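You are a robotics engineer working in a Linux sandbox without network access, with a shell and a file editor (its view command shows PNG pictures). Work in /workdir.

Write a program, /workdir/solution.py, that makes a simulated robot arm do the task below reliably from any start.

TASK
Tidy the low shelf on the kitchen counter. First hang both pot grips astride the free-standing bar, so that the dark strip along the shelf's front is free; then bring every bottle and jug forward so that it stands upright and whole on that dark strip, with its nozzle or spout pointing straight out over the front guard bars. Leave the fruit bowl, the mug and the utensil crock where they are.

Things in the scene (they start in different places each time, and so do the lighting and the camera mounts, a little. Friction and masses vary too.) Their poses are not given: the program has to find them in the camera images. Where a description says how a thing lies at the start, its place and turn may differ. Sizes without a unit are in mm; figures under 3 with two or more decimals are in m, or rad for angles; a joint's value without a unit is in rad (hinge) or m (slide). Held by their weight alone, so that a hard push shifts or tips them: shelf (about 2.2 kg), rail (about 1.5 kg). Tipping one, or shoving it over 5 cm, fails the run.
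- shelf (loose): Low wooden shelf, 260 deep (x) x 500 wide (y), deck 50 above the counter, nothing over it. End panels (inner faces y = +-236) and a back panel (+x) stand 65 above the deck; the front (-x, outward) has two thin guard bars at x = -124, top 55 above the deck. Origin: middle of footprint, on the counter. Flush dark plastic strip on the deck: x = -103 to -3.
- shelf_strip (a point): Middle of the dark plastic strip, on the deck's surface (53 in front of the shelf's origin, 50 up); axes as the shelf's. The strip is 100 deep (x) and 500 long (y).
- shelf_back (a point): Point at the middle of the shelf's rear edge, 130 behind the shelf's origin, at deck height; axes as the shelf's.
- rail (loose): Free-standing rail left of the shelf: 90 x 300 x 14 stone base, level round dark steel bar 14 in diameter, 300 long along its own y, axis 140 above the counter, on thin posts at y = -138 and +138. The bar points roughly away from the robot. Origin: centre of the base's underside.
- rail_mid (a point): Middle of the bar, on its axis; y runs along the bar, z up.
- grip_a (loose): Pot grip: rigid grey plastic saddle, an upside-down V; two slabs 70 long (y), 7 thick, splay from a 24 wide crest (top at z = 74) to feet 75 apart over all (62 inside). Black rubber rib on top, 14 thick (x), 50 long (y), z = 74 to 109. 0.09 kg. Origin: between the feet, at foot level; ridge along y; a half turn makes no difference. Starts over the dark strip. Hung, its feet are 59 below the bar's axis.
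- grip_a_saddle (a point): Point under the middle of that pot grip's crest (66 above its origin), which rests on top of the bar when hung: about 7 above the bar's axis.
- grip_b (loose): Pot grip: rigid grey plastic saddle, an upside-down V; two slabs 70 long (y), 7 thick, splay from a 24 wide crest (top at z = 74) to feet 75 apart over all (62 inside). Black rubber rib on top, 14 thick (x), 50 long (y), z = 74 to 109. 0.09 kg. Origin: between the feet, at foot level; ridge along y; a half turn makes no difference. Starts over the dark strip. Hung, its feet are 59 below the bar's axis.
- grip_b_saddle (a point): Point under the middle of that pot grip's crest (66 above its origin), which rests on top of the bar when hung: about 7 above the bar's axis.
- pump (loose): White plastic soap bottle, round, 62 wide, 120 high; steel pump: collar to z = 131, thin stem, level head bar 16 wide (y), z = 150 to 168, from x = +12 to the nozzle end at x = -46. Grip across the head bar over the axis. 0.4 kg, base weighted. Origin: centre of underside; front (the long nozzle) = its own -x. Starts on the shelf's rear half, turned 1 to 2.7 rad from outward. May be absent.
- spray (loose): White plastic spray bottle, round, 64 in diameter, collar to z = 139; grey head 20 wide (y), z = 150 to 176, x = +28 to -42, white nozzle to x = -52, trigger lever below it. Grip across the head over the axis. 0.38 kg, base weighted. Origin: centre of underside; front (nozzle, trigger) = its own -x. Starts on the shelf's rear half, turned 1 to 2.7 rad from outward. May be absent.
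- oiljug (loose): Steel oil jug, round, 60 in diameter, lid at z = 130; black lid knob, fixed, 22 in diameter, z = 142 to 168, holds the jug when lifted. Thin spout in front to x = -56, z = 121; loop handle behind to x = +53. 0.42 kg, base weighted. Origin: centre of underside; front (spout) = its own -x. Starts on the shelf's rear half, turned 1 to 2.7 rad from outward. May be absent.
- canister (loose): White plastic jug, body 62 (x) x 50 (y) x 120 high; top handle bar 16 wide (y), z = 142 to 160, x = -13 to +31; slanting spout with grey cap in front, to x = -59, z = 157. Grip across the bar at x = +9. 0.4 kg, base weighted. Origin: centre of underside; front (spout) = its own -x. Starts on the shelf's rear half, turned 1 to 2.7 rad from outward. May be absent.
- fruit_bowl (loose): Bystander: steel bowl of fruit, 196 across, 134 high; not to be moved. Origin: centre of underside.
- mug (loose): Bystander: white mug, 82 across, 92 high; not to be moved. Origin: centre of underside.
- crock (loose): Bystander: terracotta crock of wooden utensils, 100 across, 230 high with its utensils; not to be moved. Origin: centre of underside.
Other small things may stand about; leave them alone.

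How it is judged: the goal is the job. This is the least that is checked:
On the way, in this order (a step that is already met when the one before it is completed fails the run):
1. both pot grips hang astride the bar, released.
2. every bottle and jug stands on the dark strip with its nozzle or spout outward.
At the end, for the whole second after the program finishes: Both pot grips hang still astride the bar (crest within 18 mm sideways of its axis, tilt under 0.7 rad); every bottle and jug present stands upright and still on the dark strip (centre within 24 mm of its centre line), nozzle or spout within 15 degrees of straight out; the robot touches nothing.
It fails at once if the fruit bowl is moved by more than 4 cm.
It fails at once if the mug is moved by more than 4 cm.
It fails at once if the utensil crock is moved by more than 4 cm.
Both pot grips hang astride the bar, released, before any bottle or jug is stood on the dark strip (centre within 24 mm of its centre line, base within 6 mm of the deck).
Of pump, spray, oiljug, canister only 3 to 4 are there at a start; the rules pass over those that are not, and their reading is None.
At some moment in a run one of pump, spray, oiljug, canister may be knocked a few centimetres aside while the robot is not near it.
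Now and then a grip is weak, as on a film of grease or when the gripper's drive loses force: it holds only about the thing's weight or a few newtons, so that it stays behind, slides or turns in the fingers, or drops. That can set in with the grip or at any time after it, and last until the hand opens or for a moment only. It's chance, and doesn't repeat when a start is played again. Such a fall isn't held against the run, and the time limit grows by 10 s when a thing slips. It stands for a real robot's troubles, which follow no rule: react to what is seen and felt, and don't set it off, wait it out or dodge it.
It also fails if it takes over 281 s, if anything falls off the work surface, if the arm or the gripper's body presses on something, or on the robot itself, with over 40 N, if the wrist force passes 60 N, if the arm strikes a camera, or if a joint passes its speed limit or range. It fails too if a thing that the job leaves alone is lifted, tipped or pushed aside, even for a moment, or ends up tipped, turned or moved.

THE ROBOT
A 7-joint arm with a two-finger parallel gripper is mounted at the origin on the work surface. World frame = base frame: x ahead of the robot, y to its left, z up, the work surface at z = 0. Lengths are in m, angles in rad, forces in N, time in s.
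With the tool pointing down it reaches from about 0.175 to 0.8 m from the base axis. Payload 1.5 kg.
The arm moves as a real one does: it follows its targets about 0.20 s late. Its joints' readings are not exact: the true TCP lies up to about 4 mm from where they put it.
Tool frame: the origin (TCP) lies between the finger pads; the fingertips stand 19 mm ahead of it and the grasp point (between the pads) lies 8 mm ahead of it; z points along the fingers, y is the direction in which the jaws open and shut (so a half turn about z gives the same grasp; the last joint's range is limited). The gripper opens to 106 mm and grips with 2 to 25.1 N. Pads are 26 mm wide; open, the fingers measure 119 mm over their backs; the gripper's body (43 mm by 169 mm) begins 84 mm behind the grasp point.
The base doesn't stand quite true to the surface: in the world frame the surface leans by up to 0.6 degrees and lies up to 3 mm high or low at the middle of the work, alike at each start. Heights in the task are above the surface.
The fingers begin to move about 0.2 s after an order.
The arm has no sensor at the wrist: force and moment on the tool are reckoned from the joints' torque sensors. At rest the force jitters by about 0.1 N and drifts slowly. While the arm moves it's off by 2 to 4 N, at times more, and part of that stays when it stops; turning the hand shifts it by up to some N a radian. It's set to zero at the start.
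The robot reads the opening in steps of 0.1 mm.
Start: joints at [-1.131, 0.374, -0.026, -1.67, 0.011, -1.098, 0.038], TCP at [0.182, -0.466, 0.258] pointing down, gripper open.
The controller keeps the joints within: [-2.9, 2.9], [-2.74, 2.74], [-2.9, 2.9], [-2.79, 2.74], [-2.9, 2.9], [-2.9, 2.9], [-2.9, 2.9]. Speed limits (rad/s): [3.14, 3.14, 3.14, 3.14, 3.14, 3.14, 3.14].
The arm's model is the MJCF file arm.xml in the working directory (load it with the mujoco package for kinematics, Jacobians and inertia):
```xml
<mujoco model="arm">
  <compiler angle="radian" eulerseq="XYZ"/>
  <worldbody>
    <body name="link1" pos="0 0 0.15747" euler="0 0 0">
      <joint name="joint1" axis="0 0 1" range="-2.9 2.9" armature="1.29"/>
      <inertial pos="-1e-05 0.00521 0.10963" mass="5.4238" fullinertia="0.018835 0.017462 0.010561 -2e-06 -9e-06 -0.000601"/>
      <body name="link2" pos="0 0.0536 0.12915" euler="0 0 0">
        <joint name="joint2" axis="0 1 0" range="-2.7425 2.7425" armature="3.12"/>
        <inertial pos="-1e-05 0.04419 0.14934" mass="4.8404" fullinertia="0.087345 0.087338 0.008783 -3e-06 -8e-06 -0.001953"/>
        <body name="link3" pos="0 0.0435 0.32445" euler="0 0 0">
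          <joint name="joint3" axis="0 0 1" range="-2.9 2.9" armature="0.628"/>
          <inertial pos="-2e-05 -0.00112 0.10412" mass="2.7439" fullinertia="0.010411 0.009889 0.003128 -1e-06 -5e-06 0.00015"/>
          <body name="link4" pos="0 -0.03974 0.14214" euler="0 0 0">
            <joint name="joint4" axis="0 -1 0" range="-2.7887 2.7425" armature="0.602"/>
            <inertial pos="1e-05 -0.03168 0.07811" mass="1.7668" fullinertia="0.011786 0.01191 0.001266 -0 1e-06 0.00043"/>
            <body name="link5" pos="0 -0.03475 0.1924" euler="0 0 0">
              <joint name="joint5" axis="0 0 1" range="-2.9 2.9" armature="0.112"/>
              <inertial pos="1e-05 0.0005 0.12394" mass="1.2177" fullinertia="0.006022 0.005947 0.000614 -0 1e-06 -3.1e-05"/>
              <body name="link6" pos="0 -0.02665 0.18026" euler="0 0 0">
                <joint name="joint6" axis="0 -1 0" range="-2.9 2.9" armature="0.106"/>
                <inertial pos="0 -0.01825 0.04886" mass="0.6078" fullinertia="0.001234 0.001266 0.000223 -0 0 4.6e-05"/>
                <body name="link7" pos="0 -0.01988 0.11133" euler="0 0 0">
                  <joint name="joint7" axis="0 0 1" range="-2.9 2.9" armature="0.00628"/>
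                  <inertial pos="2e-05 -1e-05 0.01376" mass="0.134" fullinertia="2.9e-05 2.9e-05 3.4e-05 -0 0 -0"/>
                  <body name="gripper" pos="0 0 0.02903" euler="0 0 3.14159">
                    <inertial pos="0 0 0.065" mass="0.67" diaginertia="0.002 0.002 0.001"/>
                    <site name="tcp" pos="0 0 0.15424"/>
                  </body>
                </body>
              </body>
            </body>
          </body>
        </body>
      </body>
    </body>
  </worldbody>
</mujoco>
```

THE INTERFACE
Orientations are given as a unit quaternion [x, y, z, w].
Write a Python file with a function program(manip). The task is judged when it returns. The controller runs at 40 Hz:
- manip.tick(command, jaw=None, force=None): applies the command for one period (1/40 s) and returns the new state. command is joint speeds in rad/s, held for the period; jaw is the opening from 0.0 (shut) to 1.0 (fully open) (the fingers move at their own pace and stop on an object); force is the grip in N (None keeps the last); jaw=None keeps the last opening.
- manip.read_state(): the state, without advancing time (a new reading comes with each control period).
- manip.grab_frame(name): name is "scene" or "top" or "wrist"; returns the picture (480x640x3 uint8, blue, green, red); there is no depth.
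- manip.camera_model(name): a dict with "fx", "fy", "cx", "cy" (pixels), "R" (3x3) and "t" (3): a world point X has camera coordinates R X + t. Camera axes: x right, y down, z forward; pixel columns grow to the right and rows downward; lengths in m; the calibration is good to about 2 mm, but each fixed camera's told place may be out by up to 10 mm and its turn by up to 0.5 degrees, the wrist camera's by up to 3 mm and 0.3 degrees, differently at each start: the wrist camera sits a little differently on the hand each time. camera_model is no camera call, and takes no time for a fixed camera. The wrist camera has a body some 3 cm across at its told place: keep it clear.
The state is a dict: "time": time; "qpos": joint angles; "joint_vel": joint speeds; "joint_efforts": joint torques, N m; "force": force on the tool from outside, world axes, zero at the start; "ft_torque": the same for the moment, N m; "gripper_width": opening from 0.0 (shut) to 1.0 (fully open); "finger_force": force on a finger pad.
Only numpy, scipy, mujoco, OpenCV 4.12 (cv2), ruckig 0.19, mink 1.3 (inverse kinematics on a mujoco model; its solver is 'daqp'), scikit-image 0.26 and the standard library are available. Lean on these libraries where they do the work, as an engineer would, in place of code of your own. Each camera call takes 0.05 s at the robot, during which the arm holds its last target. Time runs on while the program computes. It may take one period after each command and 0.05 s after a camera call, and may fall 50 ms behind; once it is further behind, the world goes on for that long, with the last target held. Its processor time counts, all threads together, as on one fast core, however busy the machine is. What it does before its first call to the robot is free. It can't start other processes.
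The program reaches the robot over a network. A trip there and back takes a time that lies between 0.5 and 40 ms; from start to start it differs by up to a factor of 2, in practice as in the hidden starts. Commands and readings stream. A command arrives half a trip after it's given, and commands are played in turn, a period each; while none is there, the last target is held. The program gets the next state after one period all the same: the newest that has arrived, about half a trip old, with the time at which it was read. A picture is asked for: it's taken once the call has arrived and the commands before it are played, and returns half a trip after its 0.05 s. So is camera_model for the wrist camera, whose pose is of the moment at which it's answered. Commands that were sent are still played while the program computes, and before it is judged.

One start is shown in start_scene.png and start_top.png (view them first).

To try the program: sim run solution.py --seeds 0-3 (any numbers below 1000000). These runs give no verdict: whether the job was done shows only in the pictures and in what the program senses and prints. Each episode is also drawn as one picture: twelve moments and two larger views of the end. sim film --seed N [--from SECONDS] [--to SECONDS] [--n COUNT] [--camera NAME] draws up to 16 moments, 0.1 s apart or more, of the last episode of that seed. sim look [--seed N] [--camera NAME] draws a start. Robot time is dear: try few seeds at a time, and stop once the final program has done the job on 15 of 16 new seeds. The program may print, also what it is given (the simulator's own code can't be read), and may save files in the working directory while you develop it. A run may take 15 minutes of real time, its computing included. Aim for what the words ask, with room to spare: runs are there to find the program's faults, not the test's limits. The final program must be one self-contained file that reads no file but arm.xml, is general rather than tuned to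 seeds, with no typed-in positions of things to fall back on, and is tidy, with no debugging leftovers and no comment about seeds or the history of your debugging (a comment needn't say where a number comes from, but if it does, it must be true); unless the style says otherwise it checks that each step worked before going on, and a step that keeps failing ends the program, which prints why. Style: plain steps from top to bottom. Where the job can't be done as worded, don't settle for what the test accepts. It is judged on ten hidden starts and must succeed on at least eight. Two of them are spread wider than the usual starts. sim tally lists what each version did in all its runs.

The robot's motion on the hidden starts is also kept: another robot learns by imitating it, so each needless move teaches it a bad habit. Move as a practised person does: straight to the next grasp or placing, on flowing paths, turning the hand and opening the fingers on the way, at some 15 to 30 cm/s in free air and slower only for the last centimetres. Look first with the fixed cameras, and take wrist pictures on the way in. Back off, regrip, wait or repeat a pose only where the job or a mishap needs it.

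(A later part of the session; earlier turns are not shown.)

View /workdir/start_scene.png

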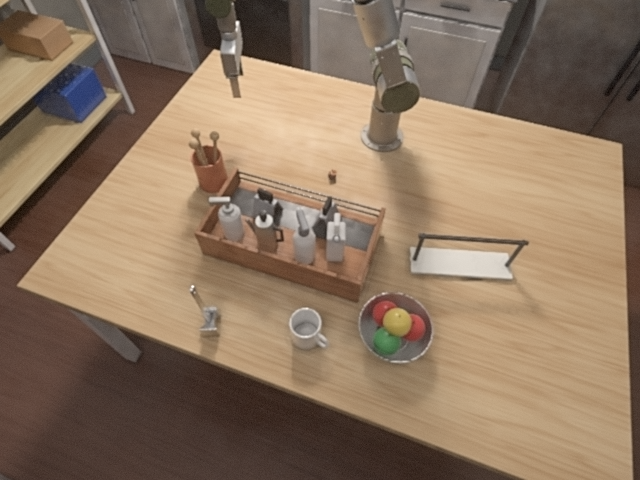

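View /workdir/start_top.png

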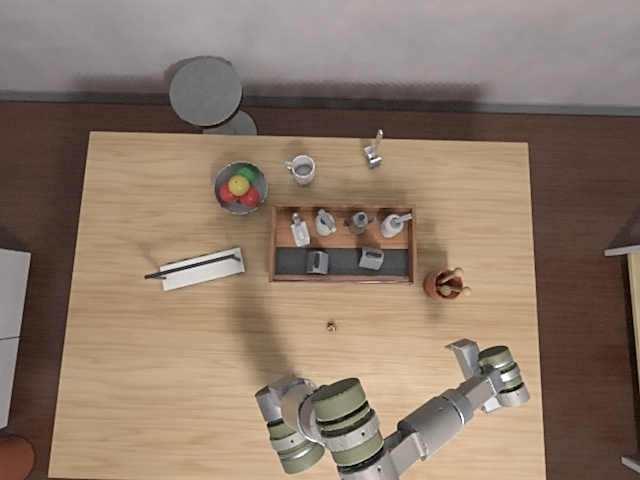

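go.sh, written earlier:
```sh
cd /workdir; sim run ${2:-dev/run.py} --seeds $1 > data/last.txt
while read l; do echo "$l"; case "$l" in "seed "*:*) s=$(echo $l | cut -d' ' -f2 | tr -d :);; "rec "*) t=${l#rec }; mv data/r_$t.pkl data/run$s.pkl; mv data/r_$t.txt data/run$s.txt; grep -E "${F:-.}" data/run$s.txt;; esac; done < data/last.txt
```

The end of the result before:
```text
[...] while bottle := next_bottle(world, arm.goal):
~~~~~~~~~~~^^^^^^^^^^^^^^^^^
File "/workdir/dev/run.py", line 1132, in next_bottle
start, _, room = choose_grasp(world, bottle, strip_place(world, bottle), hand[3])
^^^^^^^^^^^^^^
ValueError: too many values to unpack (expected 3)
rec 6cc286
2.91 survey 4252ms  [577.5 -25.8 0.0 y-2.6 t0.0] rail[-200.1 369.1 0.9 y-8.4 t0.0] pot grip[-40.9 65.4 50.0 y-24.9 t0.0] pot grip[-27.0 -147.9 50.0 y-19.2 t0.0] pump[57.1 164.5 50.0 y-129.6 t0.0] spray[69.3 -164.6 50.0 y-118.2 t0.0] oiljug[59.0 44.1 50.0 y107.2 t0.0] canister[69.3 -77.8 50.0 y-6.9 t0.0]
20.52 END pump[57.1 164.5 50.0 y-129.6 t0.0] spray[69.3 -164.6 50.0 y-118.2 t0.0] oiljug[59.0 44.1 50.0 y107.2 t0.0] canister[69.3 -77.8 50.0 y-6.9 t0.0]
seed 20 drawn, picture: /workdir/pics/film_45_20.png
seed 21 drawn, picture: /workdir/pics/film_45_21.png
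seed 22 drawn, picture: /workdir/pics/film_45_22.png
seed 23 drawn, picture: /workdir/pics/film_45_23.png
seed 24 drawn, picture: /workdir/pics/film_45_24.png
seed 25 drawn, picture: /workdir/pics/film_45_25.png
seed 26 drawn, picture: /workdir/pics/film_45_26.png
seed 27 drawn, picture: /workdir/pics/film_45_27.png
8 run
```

```bash
cd /workdir && cp data/run20.pkl data/runG20.pkl; cp data/run20.txt data/runG20.txt; cat dev/e_world.py dev/f_plan.py | head -c 29000
```

```bash
cd /workdir && cat dev/g_job.py; cat dev/t10.py; cat dev/go.sh
```

```bash
cd /workdir && cat dev/a_head.py dev/b_shapes.py dev/c_vision.py
```

```text
# ---------------------------------------------------------------- what is where

DECK, STRIP, BAR_HEIGHT, HANG_DEPTH = 0.05, -0.053, 0.14, 0.059
STANDING = [0.01, 0.01, 0.0002, 0, 0, 0.3]  # how far the pose of a standing thing may be out
LOOSE = [0.01, 0.01, 0.01, 0.2, 0.2, 0.3]
SEEN, SURE = 0.26, 0.42  # shares of a thing's edges that match: enough to go by, and beyond doubt
ON_END, ON_SIDE = 1.57, 1.85  # the tilts at which a fallen pot grip rests
NO_SHIFT = np.zeros((1, 3))
# For each kind, in its own frame: where the fingertips go, the axis the jaws shut along, the width gripped.
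HOLDS = {
    "pot grip": ((0, 0, 0.089), 0, 0.014),
    "pump": ((0, 0, 0.143), 1, 0.016),
    "spray": ((0, 0, 0.147), 1, 0.020),
    "oiljug": ((0, 0, 0.139), 1, 0.0215),
    "canister": ((0.009, 0, 0.135), 1, 0.016),
}


class Thing:
    def __init__(self, name, shape, T):
        self.name, self.shape, self.pose = name, shape, T
        self.in_hand = None  # its pose in the tool frame, since it was last gripped
        self.tries = 0

    @property
    def hold(self):
        if self.fallen and abs(self.pose[2, 0]) > abs(self.pose[2, 1]):  # on its side: by the upper slab's ends
            return (np.copysign(0.015, self.pose[2, 0]), 0, 0.026), 1, 0.07
        if self.fallen:  # on its end: by the upper half of the rib
            return (0, np.copysign(0.007, self.pose[2, 1]), 0.096), 0, 0.014
        return HOLDS[self.name]

    @property
    def fallen(self):
        return self.shape is POT_GRIP and tilt_of(self.pose) > 0.6

    @property
    def centre(self):
        return apply(self.pose, [0, 0, self.shape.centre[2]])


class World:
    def __init__(self, shelf, rail, grips, bottles, overview):
        self.overview = overview  # the first view from the top
        self.shelf, self.rail, self.grips, self.bottles = shelf, rail, grips, bottles
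        self.things = [shelf, rail, *grips, *bottles]
        self.doubt = 0.024  # how far all of it may be out as a whole

    def on_shelf(self, thing):
        return inv(self.shelf.pose) @ thing.pose

    def around(self, thing, within=0.15):
        """The shelf and whatever else is near the thing, as (shape, pose)."""
        return [(other.shape, other.pose) for other in self.things if other is not thing
                and (other is self.shelf or norm(other.pose[:2, 3] - thing.pose[:2, 3]) < within)]

    def free_shifts(self, thing, T, shifts):
        """Those shifts of a thing from this pose that do not put it where another one is."""
        centre = apply(T, [0, 0, thing.shape.centre[2]])
        for other in self.grips + self.bottles:
            if other is not thing:
                shifts = shifts[norm(centre + shifts - other.centre, axis=1) > 0.042]
        return shifts

    def is_hung(self, grip):
        x, y, z = apply(inv(self.rail.pose) @ grip.pose, [0, 0, HANG_DEPTH])
        return abs(x) < 0.014 and abs(y) < 0.11 and abs(z - BAR_HEIGHT) < 0.02 and tilt_of(grip.pose) < 0.5

    def is_placed(self, bottle):
        T = self.on_shelf(bottle)
        return abs(T[0, 3] - STRIP) < 0.012 and abs(yaw_of(T)) < 0.14 and tilt_of(T) < 0.1


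def agreement(views, shape, T, others):
    return search(views, shape, [T], NO_SHIFT, 0.003, others).item() / len(views)


def best_fit(results):
    return max(results, key=lambda result: result[1])


def find_shelf(cameras, views):
    """Find the shelf in each fixed view, and correct the two cameras so that they agree on it."""
    poses, shifts = turned(pose(0.5), np.arange(-0.6, 0.61, 0.06)), grid(0.25, 0.4, 0.014)
    rough = peaks(search(views[:1], SHELF, poses, shifts, 0.014), poses, shifts, 1, 0)[0]
    found = []
    for view in views:
        poses, shifts = turned(rough, np.arange(-0.06, 0.061, 0.015)), grid(0.045, 0.045, 0.004)
        guesses = peaks(search([view], SHELF, poses, shifts, 0.004), poses, shifts, 3, 0.008)
        T, match = best_fit(fit([view], SHELF, guess, [0.02, 0.02, 0.008, 0.008, 0.008, 0.05], (), (3, 3, 2, 2, 2))
                            for guess in guesses)
        if match < SEEN:
            raise Failure("the shelf is not to be seen")
        found.append(T)
    shelf = pose(*np.mean(found, 0)[:2, 3], 0, yaw_of(np.mean(found, 0)))
    for name, view, T in zip(cameras.poses, views, found):
        cameras.poses[name] = view.camera = shelf @ inv(T) @ view.camera
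    return Thing("shelf", SHELF, shelf)


def find_rail(views, shelf):
    """Search the counter to the left of the shelf; the rail's y axis is taken to point away from the robot."""
    poses = turned(shelf.pose @ pose(-0.1, 0.55), circle(24, np.pi))
    shifts = grid(0.36, 0.34, 0.018, yaw_of(shelf.pose))
    rough = peaks(search(views, RAIL, poses, shifts, 0.018), poses, shifts, 1, 0)[0]
    T = best_pose(views, RAIL, turned(rough, np.arange(-0.12, 0.121, 0.03)), 0.028, 0.004)
    T, match = fit(views, RAIL, T, [0.02, 0.02, 0.003, 0, 0, 0.1], reaches=(3, 2, 2))
    if match < SEEN:
        raise Failure("the rail is not to be seen")
    return Thing("rail", RAIL, T if T[:2, 1] @ T[:2, 3] > 0 else T @ pose(yaw=np.pi))


def turn_jug(views, T):
    """The jug's pose, turned as its spout and handle show."""
    poses = [T @ pose(yaw=angle) for angle in circle(36)]
    return poses[search(views, JUG_SPOUT_AND_HANDLE, poses, NO_SHIFT, 0.003, [(JUG_BODY, T)]).argmax()]


def find_turn(views, shape, T, others):
    """Try a roughly placed standing thing at every turn; returns its pose and the share of edges that match."""
    angles = circle(24)
    poses, shifts = turned(T, angles), grid(0.009, 0.009, 0.003)
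    table = search(views, shape, poses, shifts, 0.003)
    scores, results = table.max(1), []
    for _ in range(3):
        i = scores.argmax()
        results.append(fit(views, shape, pose(*shifts[table[i].argmax()]) @ poses[i], STANDING, others, (5, 3, 2, 2)))
        scores[abs(wrap(angles - angles[i])) < 0.6] = -np.inf
    if shape is BOTTLES["oiljug"]:
        return fit(views, shape, turn_jug(views, best_fit(results)[0]), STANDING, others, (4, 2, 2))
    return best_fit(results)


def candidates(views, shelf, name, shape):
    """The three likeliest places on the deck for one kind of thing, as (thing, score), the best first."""
    poses, shifts = turned(shelf.pose @ pose(z=DECK), circle(10)), grid(0.1, 0.21, 0.006, yaw_of(shelf.pose))
    others, found = [(SHELF, shelf.pose)], []
    for rough in peaks(search(views, shape, poses, shifts, 0.006), poses, shifts, 3, 0.055):
        T, match = find_turn(views, shape, rough, others)
        found.append((Thing(name, shape, T), match + agreement(views, shape, T, others)))
    return sorted(found, key=lambda result: -result[1])


def survey(cameras):
    """Find everything with the fixed cameras."""
    views = cameras.fixed(frames=2)
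    shelf = find_shelf(cameras, views)
    rail = find_rail(views, shelf)
    grips = [grip for grip, _ in candidates(views, shelf, "pot grip", POT_GRIP)[:2]]

    def worth(choice):
        there = [thing for thing, _ in choice if thing]
        apart = all(norm(a.pose[:2, 3] - b.pose[:2, 3]) > 0.045 for a, b in itertools.combinations(there + grips, 2))
        return sum(score for _, score in choice) if apart and len(there) >= 3 else 0.0

    absent = (None, 0.8)
    choice = max(itertools.product(*[candidates(views, shelf, name, shape) + [absent]
                                     for name, shape in BOTTLES.items()]), key=worth)
    if not worth(choice):
        raise Failure("fewer than three bottles and jugs are to be seen")
    return World(shelf, rail, grips, [thing for thing, _ in choice if thing], views[0])


def anchor(world, cameras, view):
    """Measure the shelf in a wrist view, and move all that is known along with it."""
    shifts, levels = grid(world.doubt, world.doubt, 0.0025), [pose(z=z) for z in (-0.004, 0, 0.004)]
    table = sum(search([view], thing.shape, [level @ thing.pose for level in levels], shifts, 0.0025)
                * (2 if thing is world.shelf else 1)
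                for thing in world.things if thing is world.shelf or in_sight(view, [thing.centre], ()).all())
    shelf = peaks(table, levels, shifts, 1, 0)[0] @ world.shelf.pose
    shelf, match = fit([view], SHELF, shelf, [0.002, 0.002, 0.005, 0, 0, 0.01], world.around(world.shelf, 0.25),
                       (8, 5, 3, 2))
    if match > SURE:
        correction = shelf @ inv(world.shelf.pose)
        cameras.poses = {name: correction @ T for name, T in cameras.poses.items()}
        for thing in world.things:
            thing.pose = correction @ thing.pose
        world.doubt = 0.008


def measure(world, thing, view):
    """Measure a thing at rest in a close wrist view; False if it is not there."""
    views, others = [view], world.around(thing)
    on_deck = tilt_of(thing.pose) < 0.01 and abs(world.on_shelf(thing)[2, 3] - DECK) < 0.008
    if on_deck:
        thing.pose[2, 3] = world.shelf.pose[2, 3] + DECK
    T = best_pose(views, thing.shape, turned(thing.pose, [-0.12, 0, 0.12]), world.doubt + 0.004, 0.002)
    T, match = fit(views, thing.shape, T, STANDING if on_deck else [0.01, 0.01, 0.001, 0, 0, 0.3], others)
    if match < SURE and on_deck:
        poses, shifts = turned(thing.pose, circle(12)), world.free_shifts(thing, thing.pose, grid(0.08, 0.08, 0.005))
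        rough = peaks(search(views, thing.shape, poses, shifts, 0.005), poses, shifts, 1, 0)[0]
        T, match = best_fit([(T, match), find_turn(views, thing.shape, rough, others)])
    elif thing.name == "oiljug":
        T, match = fit(views, thing.shape, turn_jug(views, T), STANDING, others, (4, 2))
    if match > SEEN:
        thing.pose = T
    return match > SEEN


def measure_rail(world, view):
    others = world.around(world.rail, 0.25)
    poses = [T for z in (-0.005, 0, 0.005) for T in turned(pose(z=z) @ world.rail.pose, [-0.015, 0, 0.015])]
    shifts = grid(0.014, 0, 0.001, yaw_of(world.rail.pose))
    rough = peaks(search([view], RAIL, poses, shifts, 0.002, others), poses, shifts, 1, 0)[0]
    T, match = fit([view], RAIL, rough, [0.003, 0.003, 0.001, 0, 0, 0.02], others, (6, 3, 2))
    if match > SURE:
        world.rail.pose = T


def measure_held(thing, view):
    """Measure how the thing sits in the hand, for it may have slid, swung or turned; False if that is unclear."""
    views, in_hand = [view], thing.in_hand
    T, match = fit(views, thing.shape, view.hand @ in_hand, [0.002, 0.002, 0, 0, 0, 0.1], (), (8, 5, 3, 2))
    spins = np.arange(-0.75, 0.76, 0.25) if thing.name == "oiljug" else [0.0]
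    poses = [view.hand @ pose(z=slide) @ turn([0, swing, 0]) @ in_hand @ pose(yaw=spin)
             for slide, swing, spin in itertools.product((0, 0.007, 0.014, 0.021), np.arange(-3, 4) * 0.08, spins)
             if not (swing and spin)]
    slipped, slipped_match = fit(views, thing.shape, best_pose(views, thing.shape, poses, 0.006, 0.002), LOOSE)
    thing.pose = slipped if slipped_match > max(SEEN, 1.4 * match) else T
    thing.in_hand = inv(view.hand) @ thing.pose
    return max(match, slipped_match) > SURE


def hung_poses(world, along):
    """A pot grip astride the bar at this place along it, swung to either side."""
    pivot = world.rail.pose @ pose(0, along, BAR_HEIGHT)
    return [pivot @ turn([0, swing, 0]) @ pose(z=-HANG_DEPTH) for swing in np.arange(-7, 8) * 0.055]


def measure_hung(world, grip, view):
    """Measure a pot grip that was just let go on the bar, where it may still swing; False if it is not there."""
    poses = hung_poses(world, (inv(world.rail.pose) @ grip.pose)[1, 3])
    rough = best_pose([view], POT_GRIP, poses, 0.012, 0.0015)
    grip.pose, match = fit([view], POT_GRIP, rough, [0.005, 0.005, 0.002, 0.05, 0.05, 0.05], world.around(grip))
    return match > SEEN and world.is_hung(grip)


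def watch(world, cameras, apart_from=None):
    """See with the fixed cameras whether a bottle has been knocked aside, and follow it if so."""
    views = cameras.fixed()
    for bottle in world.bottles:
        if bottle is apart_from:
            continue
        shifts, others = world.free_shifts(bottle, bottle.pose, grid(0.08, 0.08, 0.004)), world.around(bottle)
        shift = shifts[search(views, bottle.shape, [bottle.pose], shifts, 0.004).argmax()]
        if norm(shift) > 0.007:
            _, match_here = fit(views, bottle.shape, bottle.pose, [0.0003, 0.0003, 0, 0, 0, 0], others, (2, 2))
            T, match = find_turn(views, bottle.shape, pose(*shift) @ bottle.pose, others)
            if match > max(SEEN, match_here + 0.03):
                bottle.pose = T


def ground(world, points):
    """The height of the deck or the counter under each point."""
    local = apply(inv(world.shelf.pose), points)
    return world.shelf.pose[2, 3] + DECK * (abs(local[:, :2]) < [0.128, 0.24]).all(1)


def resting(shape, rotation, x, y):
    """The pose with this rotation whose middle is over (x, y) and whose lowest point is at height zero."""
    middle = apply(rotation, [0, 0, shape.centre[2]])
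    return pose(x - middle[0], y - middle[1], -apply(rotation, shape.all_corners)[:, 2].min()) @ rotation


def credibility(world, thing, views, T, match):
    """How far to believe in a pose: by the pictures, but not at all if it lies inside something."""
    others, points = world.around(thing, 1.0), apply(T, thing.shape.probes)
    gaps = [points[:, 2] - ground(world, points)] + [shape.distance(apply(inv(at), points)) for shape, at in others]
    if np.min(gaps) < -0.008 or len(world.free_shifts(thing, T, NO_SHIFT)) == 0:
        return 0.0
    return match + 0.4 * agreement(views, thing.shape, T, others)


def find_dropped(world, thing, views):
    """Search around a thing's last place: standing and, for a pot grip, hung or fallen; False if it is not seen."""
    shape, others, (x, y, _) = thing.shape, world.around(thing, 0.4), thing.centre
    reach, results = 0.27 if shape is POT_GRIP else 0.16, []
    for view in views:
        mask_outline(view, SHELF, world.shelf.pose)

    def places(rotations, step):
        poses, shifts = [resting(shape, rotation, x, y) for rotation in rotations], grid(reach, reach, step)
        shifts[:, 2] = ground(world, shifts + [x, y, 0])
        shifts = world.free_shifts(thing, poses[0], shifts)
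        table = search(views, shape, poses, shifts, step)
        return peaks(table - 0.6 * np.maximum(table.mean(0), 0), poses, shifts, 5, 0.06)  # bare strip suits any turn

    def consider(T, match):
        leaning = min(abs(tilt_of(T) - rest) for rest in (0, 0.2, ON_END, ON_SIDE)) > 0.12
        results.append((T, credibility(world, thing, views, T, match) - 0.1 * leaning))

    def in_doubt():
        T, score = best_fit(results)
        return score < (0.55 if tilt_of(T) < 0.5 else 0.7)

    for rough in places([pose(yaw=yaw) for yaw in circle(9)], 0.007):
        consider(*find_turn(views, shape, rough, others))
    if shape is POT_GRIP and in_doubt():
        poses = hung_poses(world, 0.0)
        shifts = world.free_shifts(thing, poses[0], grid(0, 0.15, 0.003, yaw_of(world.rail.pose)))
        consider(*fit(views, shape, peaks(search(views, shape, poses, shifts, 0.004), poses, shifts, 1, 0)[0],
                      LOOSE, others))
    if shape is POT_GRIP and in_doubt():
        falls = [turn([0, tilt, 0]) for tilt in (ON_SIDE, 1.4, 0.95, 0.5)]
        falls += [turn([tilt, 0, 0]) for tilt in (0.5, 1.0, ON_END)]
        for rough in places([pose(yaw=yaw) @ fall for fall in falls[::6] for yaw in circle(18)], 0.01):
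            middle = apply(rough, [[0, 0, shape.centre[2]]])
            poses = [resting(shape, pose(yaw=yaw) @ fall, *middle[0, :2]) for fall in falls for yaw in circle(18)]
            shifts = grid(0.025, 0.025, 0.005) + [0, 0, ground(world, middle)[0]]
            table = search(views, shape, poses, shifts, 0.005)
            for i in np.argsort(-table.max(1))[:6]:
                consider(*fit(views, shape, pose(*shifts[table[i].argmax()]) @ poses[i], LOOSE, others,
                              (12, 12, 10, 8, 8, 6, 4, 3, 2)))
            if not in_doubt():
                break
    T, score = best_fit(results)
    if score > SURE:
        thing.pose = T
    return score > SURE


# ---------------------------------------------------------------- planning

TRAVEL = 0.285  # TCP height at which the fingertips clear all that stands about
FINGERTIP = 0.019
LIFT = 0.03  # how high above the deck a bottle is carried
CLEARANCE = 0.016
JAW_PLAYS = (0.03, 0.016)  # how much wider than a thing the fingers open: as a rule, and in a tight spot

Grasp = namedtuple("Grasp", "stance entry opening room")  # the hand comes straight down to the entry stance


def hand_room(points, at, entry, opening):
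    """The least gap between these points and the open hand as it comes in to a stance."""
    boxes = np.array([[(0, 0, -0.029), (0.013, opening / 2 + 0.008, 0.048)],  # middle and half size: fingers,
                      [(0, 0, -0.116), (0.022, 0.085, 0.04)],  # body,
                      [(0.082, 0.025, -0.134), (0.018, 0.018, 0.018)],  # camera
                      [(0, 0, -0.25), (0.045, 0.045, 0.1)]])  # and wrist
    way_in = [at_height(entry, entry[2] + z) for z in np.arange(5) * 0.03] if at[4] else []
    local = np.vstack([apply(inv(hand_pose(there)), points) for there in [at, *way_in]])
    return (abs(local[:, None] - boxes[:, 0]) - boxes[:, 1]).max(2).min()


def crowding(world, thing, in_hand, path):
    """How badly a thing carried along the path crowds the others; zero if it keeps its distance."""
    points = np.array([apply(hand_pose(at) @ in_hand, thing.shape.probes) for at in path[::8]])
    gaps = np.full(points.shape[:2], CLEARANCE)
    for other in world.things:
        if other is not thing:
            local, corners = apply(inv(other.pose), points), other.shape.all_corners
            near = ((local > corners.min(0) - CLEARANCE) & (local < corners.max(0) + CLEARANCE)).all(2)
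            if other is world.shelf:
                near &= local[..., 2] > DECK + CLEARANCE
            if near.any():
                gaps[near] = np.minimum(gaps[near], other.shape.distance(local[near]))
    gaps = gaps.min(1)
    travelled = norm(path[::8, :2] - path[0, :2], axis=1)
    wanted = np.minimum(CLEARANCE, gaps[0] - 0.002 + 0.15 * travelled)
    return np.sum(np.maximum(wanted - gaps, 0) ** 2) / CLEARANCE ** 2


def freest(world, thing, in_hand, paths):
    """The first of the paths that is free, or else the least crowded one, with its crowding."""
    best = None
    for path in paths:
        cost = crowding(world, thing, in_hand, path)
        if best is None or cost < best[1] - 0.1:
            best = (path, cost)
        if best[1] < 0.1:
            break
    return best


def overreach(*stances):
    """How far these stances ask the last joint, the wrist's bend or the arm's reach beyond what is comfortable."""
    total = 0.0
    for at in stances:
        hand = hand_pose(at)
        x, y, z = hand[:3, 3] - WRIST_TO_TCP * hand[:3, 2] - [0, 0, SHOULDER]
        span = norm([x, y, z])
        dip = np.arccos(min(1.0, (FOREARM ** 2 + span ** 2 - UPPER_ARM ** 2) / (2 * FOREARM * span))) - np.arcsin(z / span)
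        along, across, upward = (pose(yaw=np.arctan2(y, x)) @ turn([0, dip, 0]))[:3, :3].T @ hand[:3, :3]
        roughly = last_joint(at, at[3])
        total += max(0.0, abs(roughly + wrap(0.04 - np.arctan2(along[1], along[0]) - roughly)) - 2.7)
        total += max(0.0, 0.3 + upward[2] - 0.5 * abs(across[2])) + 5 * max(0.0, span - 0.8)
    return total


def release_stances(thing, in_hand, destination, hand_yaw):
    """The two stances, the one nearer this yaw first, that bring the held thing upright to its destination."""
    period, pivot = (np.pi, [0, 0, HANG_DEPTH]) if thing.shape is POT_GRIP else (2 * np.pi, [0, 0, 0])
    held = DOWNWARD @ in_hand
    lean = np.arctan2(held[0, 2], held[2, 2])
    pitch = -np.clip(lean, -0.35, 0.35) if abs(lean) > 0.04 else 0.0
    short = wrap(yaw_of(destination) - yaw_of(turn([0, -lean, 0]) @ held) - hand_yaw, period)
    offset = apply(turn([0, pitch, 0]) @ held, pivot)
    return [stance(apply(destination, pivot) - apply(pose(yaw=yaw), offset), yaw, pitch)
            for yaw in (hand_yaw + short, hand_yaw + short - np.copysign(period, short))]


def choose_grasp(world, thing, destination, hand_yaw):
    """The grasp with room for the hand that needs the least turning, from its present yaw to the destination."""
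    tips, axis, width = thing.hold
    if thing.name == "oiljug":  # its knob is round
        yaws = hand_yaw + np.arange(-16, 17) * 0.2
    else:
        yaws = np.arctan2(thing.pose[1, axis], thing.pose[0, axis]) + np.arange(-2.5, 3) * np.pi
    under_bar = thing.fallen and (abs(apply(inv(world.rail.pose), thing.centre)) < [0.055, 0.16, 0.1]).all()
    options = []
    for yaw in yaws:
        lean = np.arctan2(thing.pose[:2, 2] @ [np.cos(yaw), np.sin(yaw)], thing.pose[2, 2])
        if thing.fallen and lean < 0:  # standing it up would put the wrist camera under the hand
            continue
        pitches = (-0.55, -0.3, 0, 0.15, 0.3, 0.55, 0.8) if thing.fallen else (0, lean) if abs(lean) > 0.1 else (0,)
        for pitch in pitches:
            tcp = apply(thing.pose, tips) - hand_pose([0, 0, 0, yaw, pitch])[:3, 2] * FINGERTIP
            at = stance(tcp, yaw, pitch)
            ends = [at] if thing.fallen else release_stances(thing, inv(hand_pose(at)) @ thing.pose, destination, yaw)
            effort = min(1.2 * abs(end[3] - yaw) + 25 * overreach(at, end) for end in ends)
            effort += abs(yaw - hand_yaw) + 4 * abs(pitch - np.clip(lean, -0.3, 0.3))
            aside = np.array([0.075 * np.cos(yaw), 0.075 * np.sin(yaw), 0.02, 0, 0, 0]) * (under_bar and pitch >= 0)
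            options += [(effort + 0.5 * i, at, at + aside, width + play) for i, play in enumerate(JAW_PLAYS)]
    options.sort(key=lambda option: option[0])

    points = np.vstack([apply(T, shape.edges[:, :3]) for shape, T in world.around(thing, 0.3)])
    points = points[points[:, 2] > apply(thing.pose, tips)[2] - 0.02]
    grasps = []
    for effort, *grasp in options:
        if effort < options[0][0] + 6:
            grasps.append(Grasp(*grasp, hand_room(points, *grasp) if len(points) else np.inf))
            if grasps[-1].room > 0.005:
                break
    return max(grasps, key=lambda grasp: grasp.room)


def bar_place(world, grip):
    """Where on the bar to hang this pot grip."""
    taken = [(inv(world.rail.pose) @ other.pose)[1, 3] for other in world.grips
             if other is not grip and world.is_hung(other)]
    y = taken[0] - np.copysign(0.095, taken[0]) if taken else 0.04
    return world.rail.pose @ pose(0, y, BAR_HEIGHT - HANG_DEPTH)


def path_to_bar(world, grip, start, in_hand):
    """Up out of the shelf and over to the bar, swerving round the bottles or rising over them if need be."""
    end = min(release_stances(grip, in_hand, pose(z=0.092) @ bar_place(world, grip), start[3]), key=overreach)
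    outward = -world.shelf.pose[:3, 0]
    rising = (end[2] - start[2]) / (abs(end[2] - start[2]) + norm(end[:2] - start[:2]))

    def paths():
        for extra, swerve, wait in itertools.product((0, 0.08), (0, 0.04, 0.08), (0.6, 0.95)):
            up = np.r_[start[:2], end[2] + extra]
            middle = (up + np.r_[end[:2], up[2]]) / 2 + outward * swerve
            yield curve(start, [up + outward * swerve / 4, middle], end, [0.06, 0.2], (wait * rising, 0.97))

    return freest(world, grip, in_hand, paths())[0]


def is_bare(world, at):
    """Is the counter empty all along under a hand that is pitched over at this stance?"""
    view = world.overview
    under_hand, under_wrist = (apply(pose(*at[:2], 0, at[3]), grid(0.17, 0.11, 0.008) - [back, 0, 0])
                               for back in (0.06, 0.24))
    pixels = view.project(apply(inv(view.camera), under_hand))
    if not view.shows(pixels).all():
        return False
    u, v = pixels.astype(int).T
    wooden = view.warmth[v, u].min() > 0.06 and view.light[v, u].min() > -0.5
    return wooden and all(thing.shape.distance(apply(inv(thing.pose), np.r_[under_hand, under_wrist])).min() > 0.02
                          for thing in (world.shelf, world.rail))


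def standing_stance(world, grip, start):
    """The stance, near and over bare counter, in which a fallen pot grip in the hand would drop onto its feet."""
    held = DOWNWARD @ grip.in_hand
    pitch = -min(np.arctan2(held[0, 2], held[2, 2]) - 0.25, 1.4)
    z = world.shelf.pose[2, 3] - apply(turn([0, pitch, 0]) @ held, POT_GRIP.all_corners)[:, 2].min()
    rail_bearing = np.arctan2(world.rail.pose[1, 3], world.rail.pose[0, 3])
    options = [stance([radius * np.cos(bearing), radius * np.sin(bearing), z], bearing + heading, pitch)
               for radius, bearing, heading in itertools.product(
                   (0.48, 0.54, 0.6, 0.66), np.arange(rail_bearing, 2.0, 0.1), (-2.1, -1.8, -1.5, 1.5, 1.8, 2.1))]
    for end in sorted(options, key=lambda end: norm((end - start) * LEVERS)):
        if overreach(end) == 0 and is_bare(world, end):
            return end
    raise Failure("there is no room on the counter to stand the fallen pot grip up")


def strip_place(world, bottle, aside=0.0):
    """Where on the strip to stand this bottle: straight ahead of it, with room left for the others."""
    row = sorted(world.bottles, key=lambda other: world.on_shelf(other)[1, 3])
    gaps = 0.105 * np.arange(len(row))
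    weights = [50.0 if other is not bottle and world.is_placed(other) else 1.0 for other in row]
    packed = isotonic_regression([world.on_shelf(other)[1, 3] for other in row] - gaps, weights=weights).x
    y = (np.clip(packed, -0.172, 0.172 - gaps[-1]) + gaps)[row.index(bottle)]
    return world.shelf.pose @ pose(STRIP, np.clip(y + aside, -0.19, 0.19), DECK)


def path_to_strip(world, bottle, start, in_hand, asides=(0, 0.02, -0.02, 0.04, -0.04, 0.07, -0.07)):
    """Up a little and forward to above the strip, turning on the way; returns it with its crowding."""
    outward = -world.shelf.pose[:3, 0]
    up = start[:3] + [0, 0, LIFT]

    def paths():
        for aside in asides:
            ends = release_stances(bottle, in_hand, pose(z=LIFT) @ strip_place(world, bottle, aside), start[3])
            ends = [end for end in ends if overreach(end) <= max(0.2, min(map(overreach, ends)))]
            for end, bend, turning in itertools.product(ends, (0, 1, -1), ((0.1, 1), (0.5, 1))):
                middle, ahead = (up + end[:3]) / 2, up + outward * (outward @ (end[:3] - up))
                yield curve(start, [up, middle + bend * (ahead - middle)], end, [0.015, 0.05], turning)

    return freest(world, bottle, in_hand, paths())


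def next_bottle(world, hand):
    """The bottle to bring forward next: working in from the nearer end of the row, the first with a free path."""
    waiting = sorted((bottle for bottle in world.bottles if not world.is_placed(bottle)),
                     key=lambda bottle: world.on_shelf(bottle)[1, 3])
    if len(waiting) < 2:
        return waiting[0] if waiting else None
    if norm(waiting[-1].pose[:2, 3] - hand[:2]) < norm(waiting[0].pose[:2, 3] - hand[:2]):
        waiting.reverse()
    costs = {}
    for bottle in waiting:
        start, _, room = choose_grasp(world, bottle, strip_place(world, bottle), hand[3])
        _, crowded = path_to_strip(world, bottle, start, inv(hand_pose(start)) @ bottle.pose, asides=[0])
        costs[bottle] = crowded + 500 * max(0.0, 0.004 - room)
        if costs[bottle] < 0.4:
            break
    return min(costs, key=costs.get)
```

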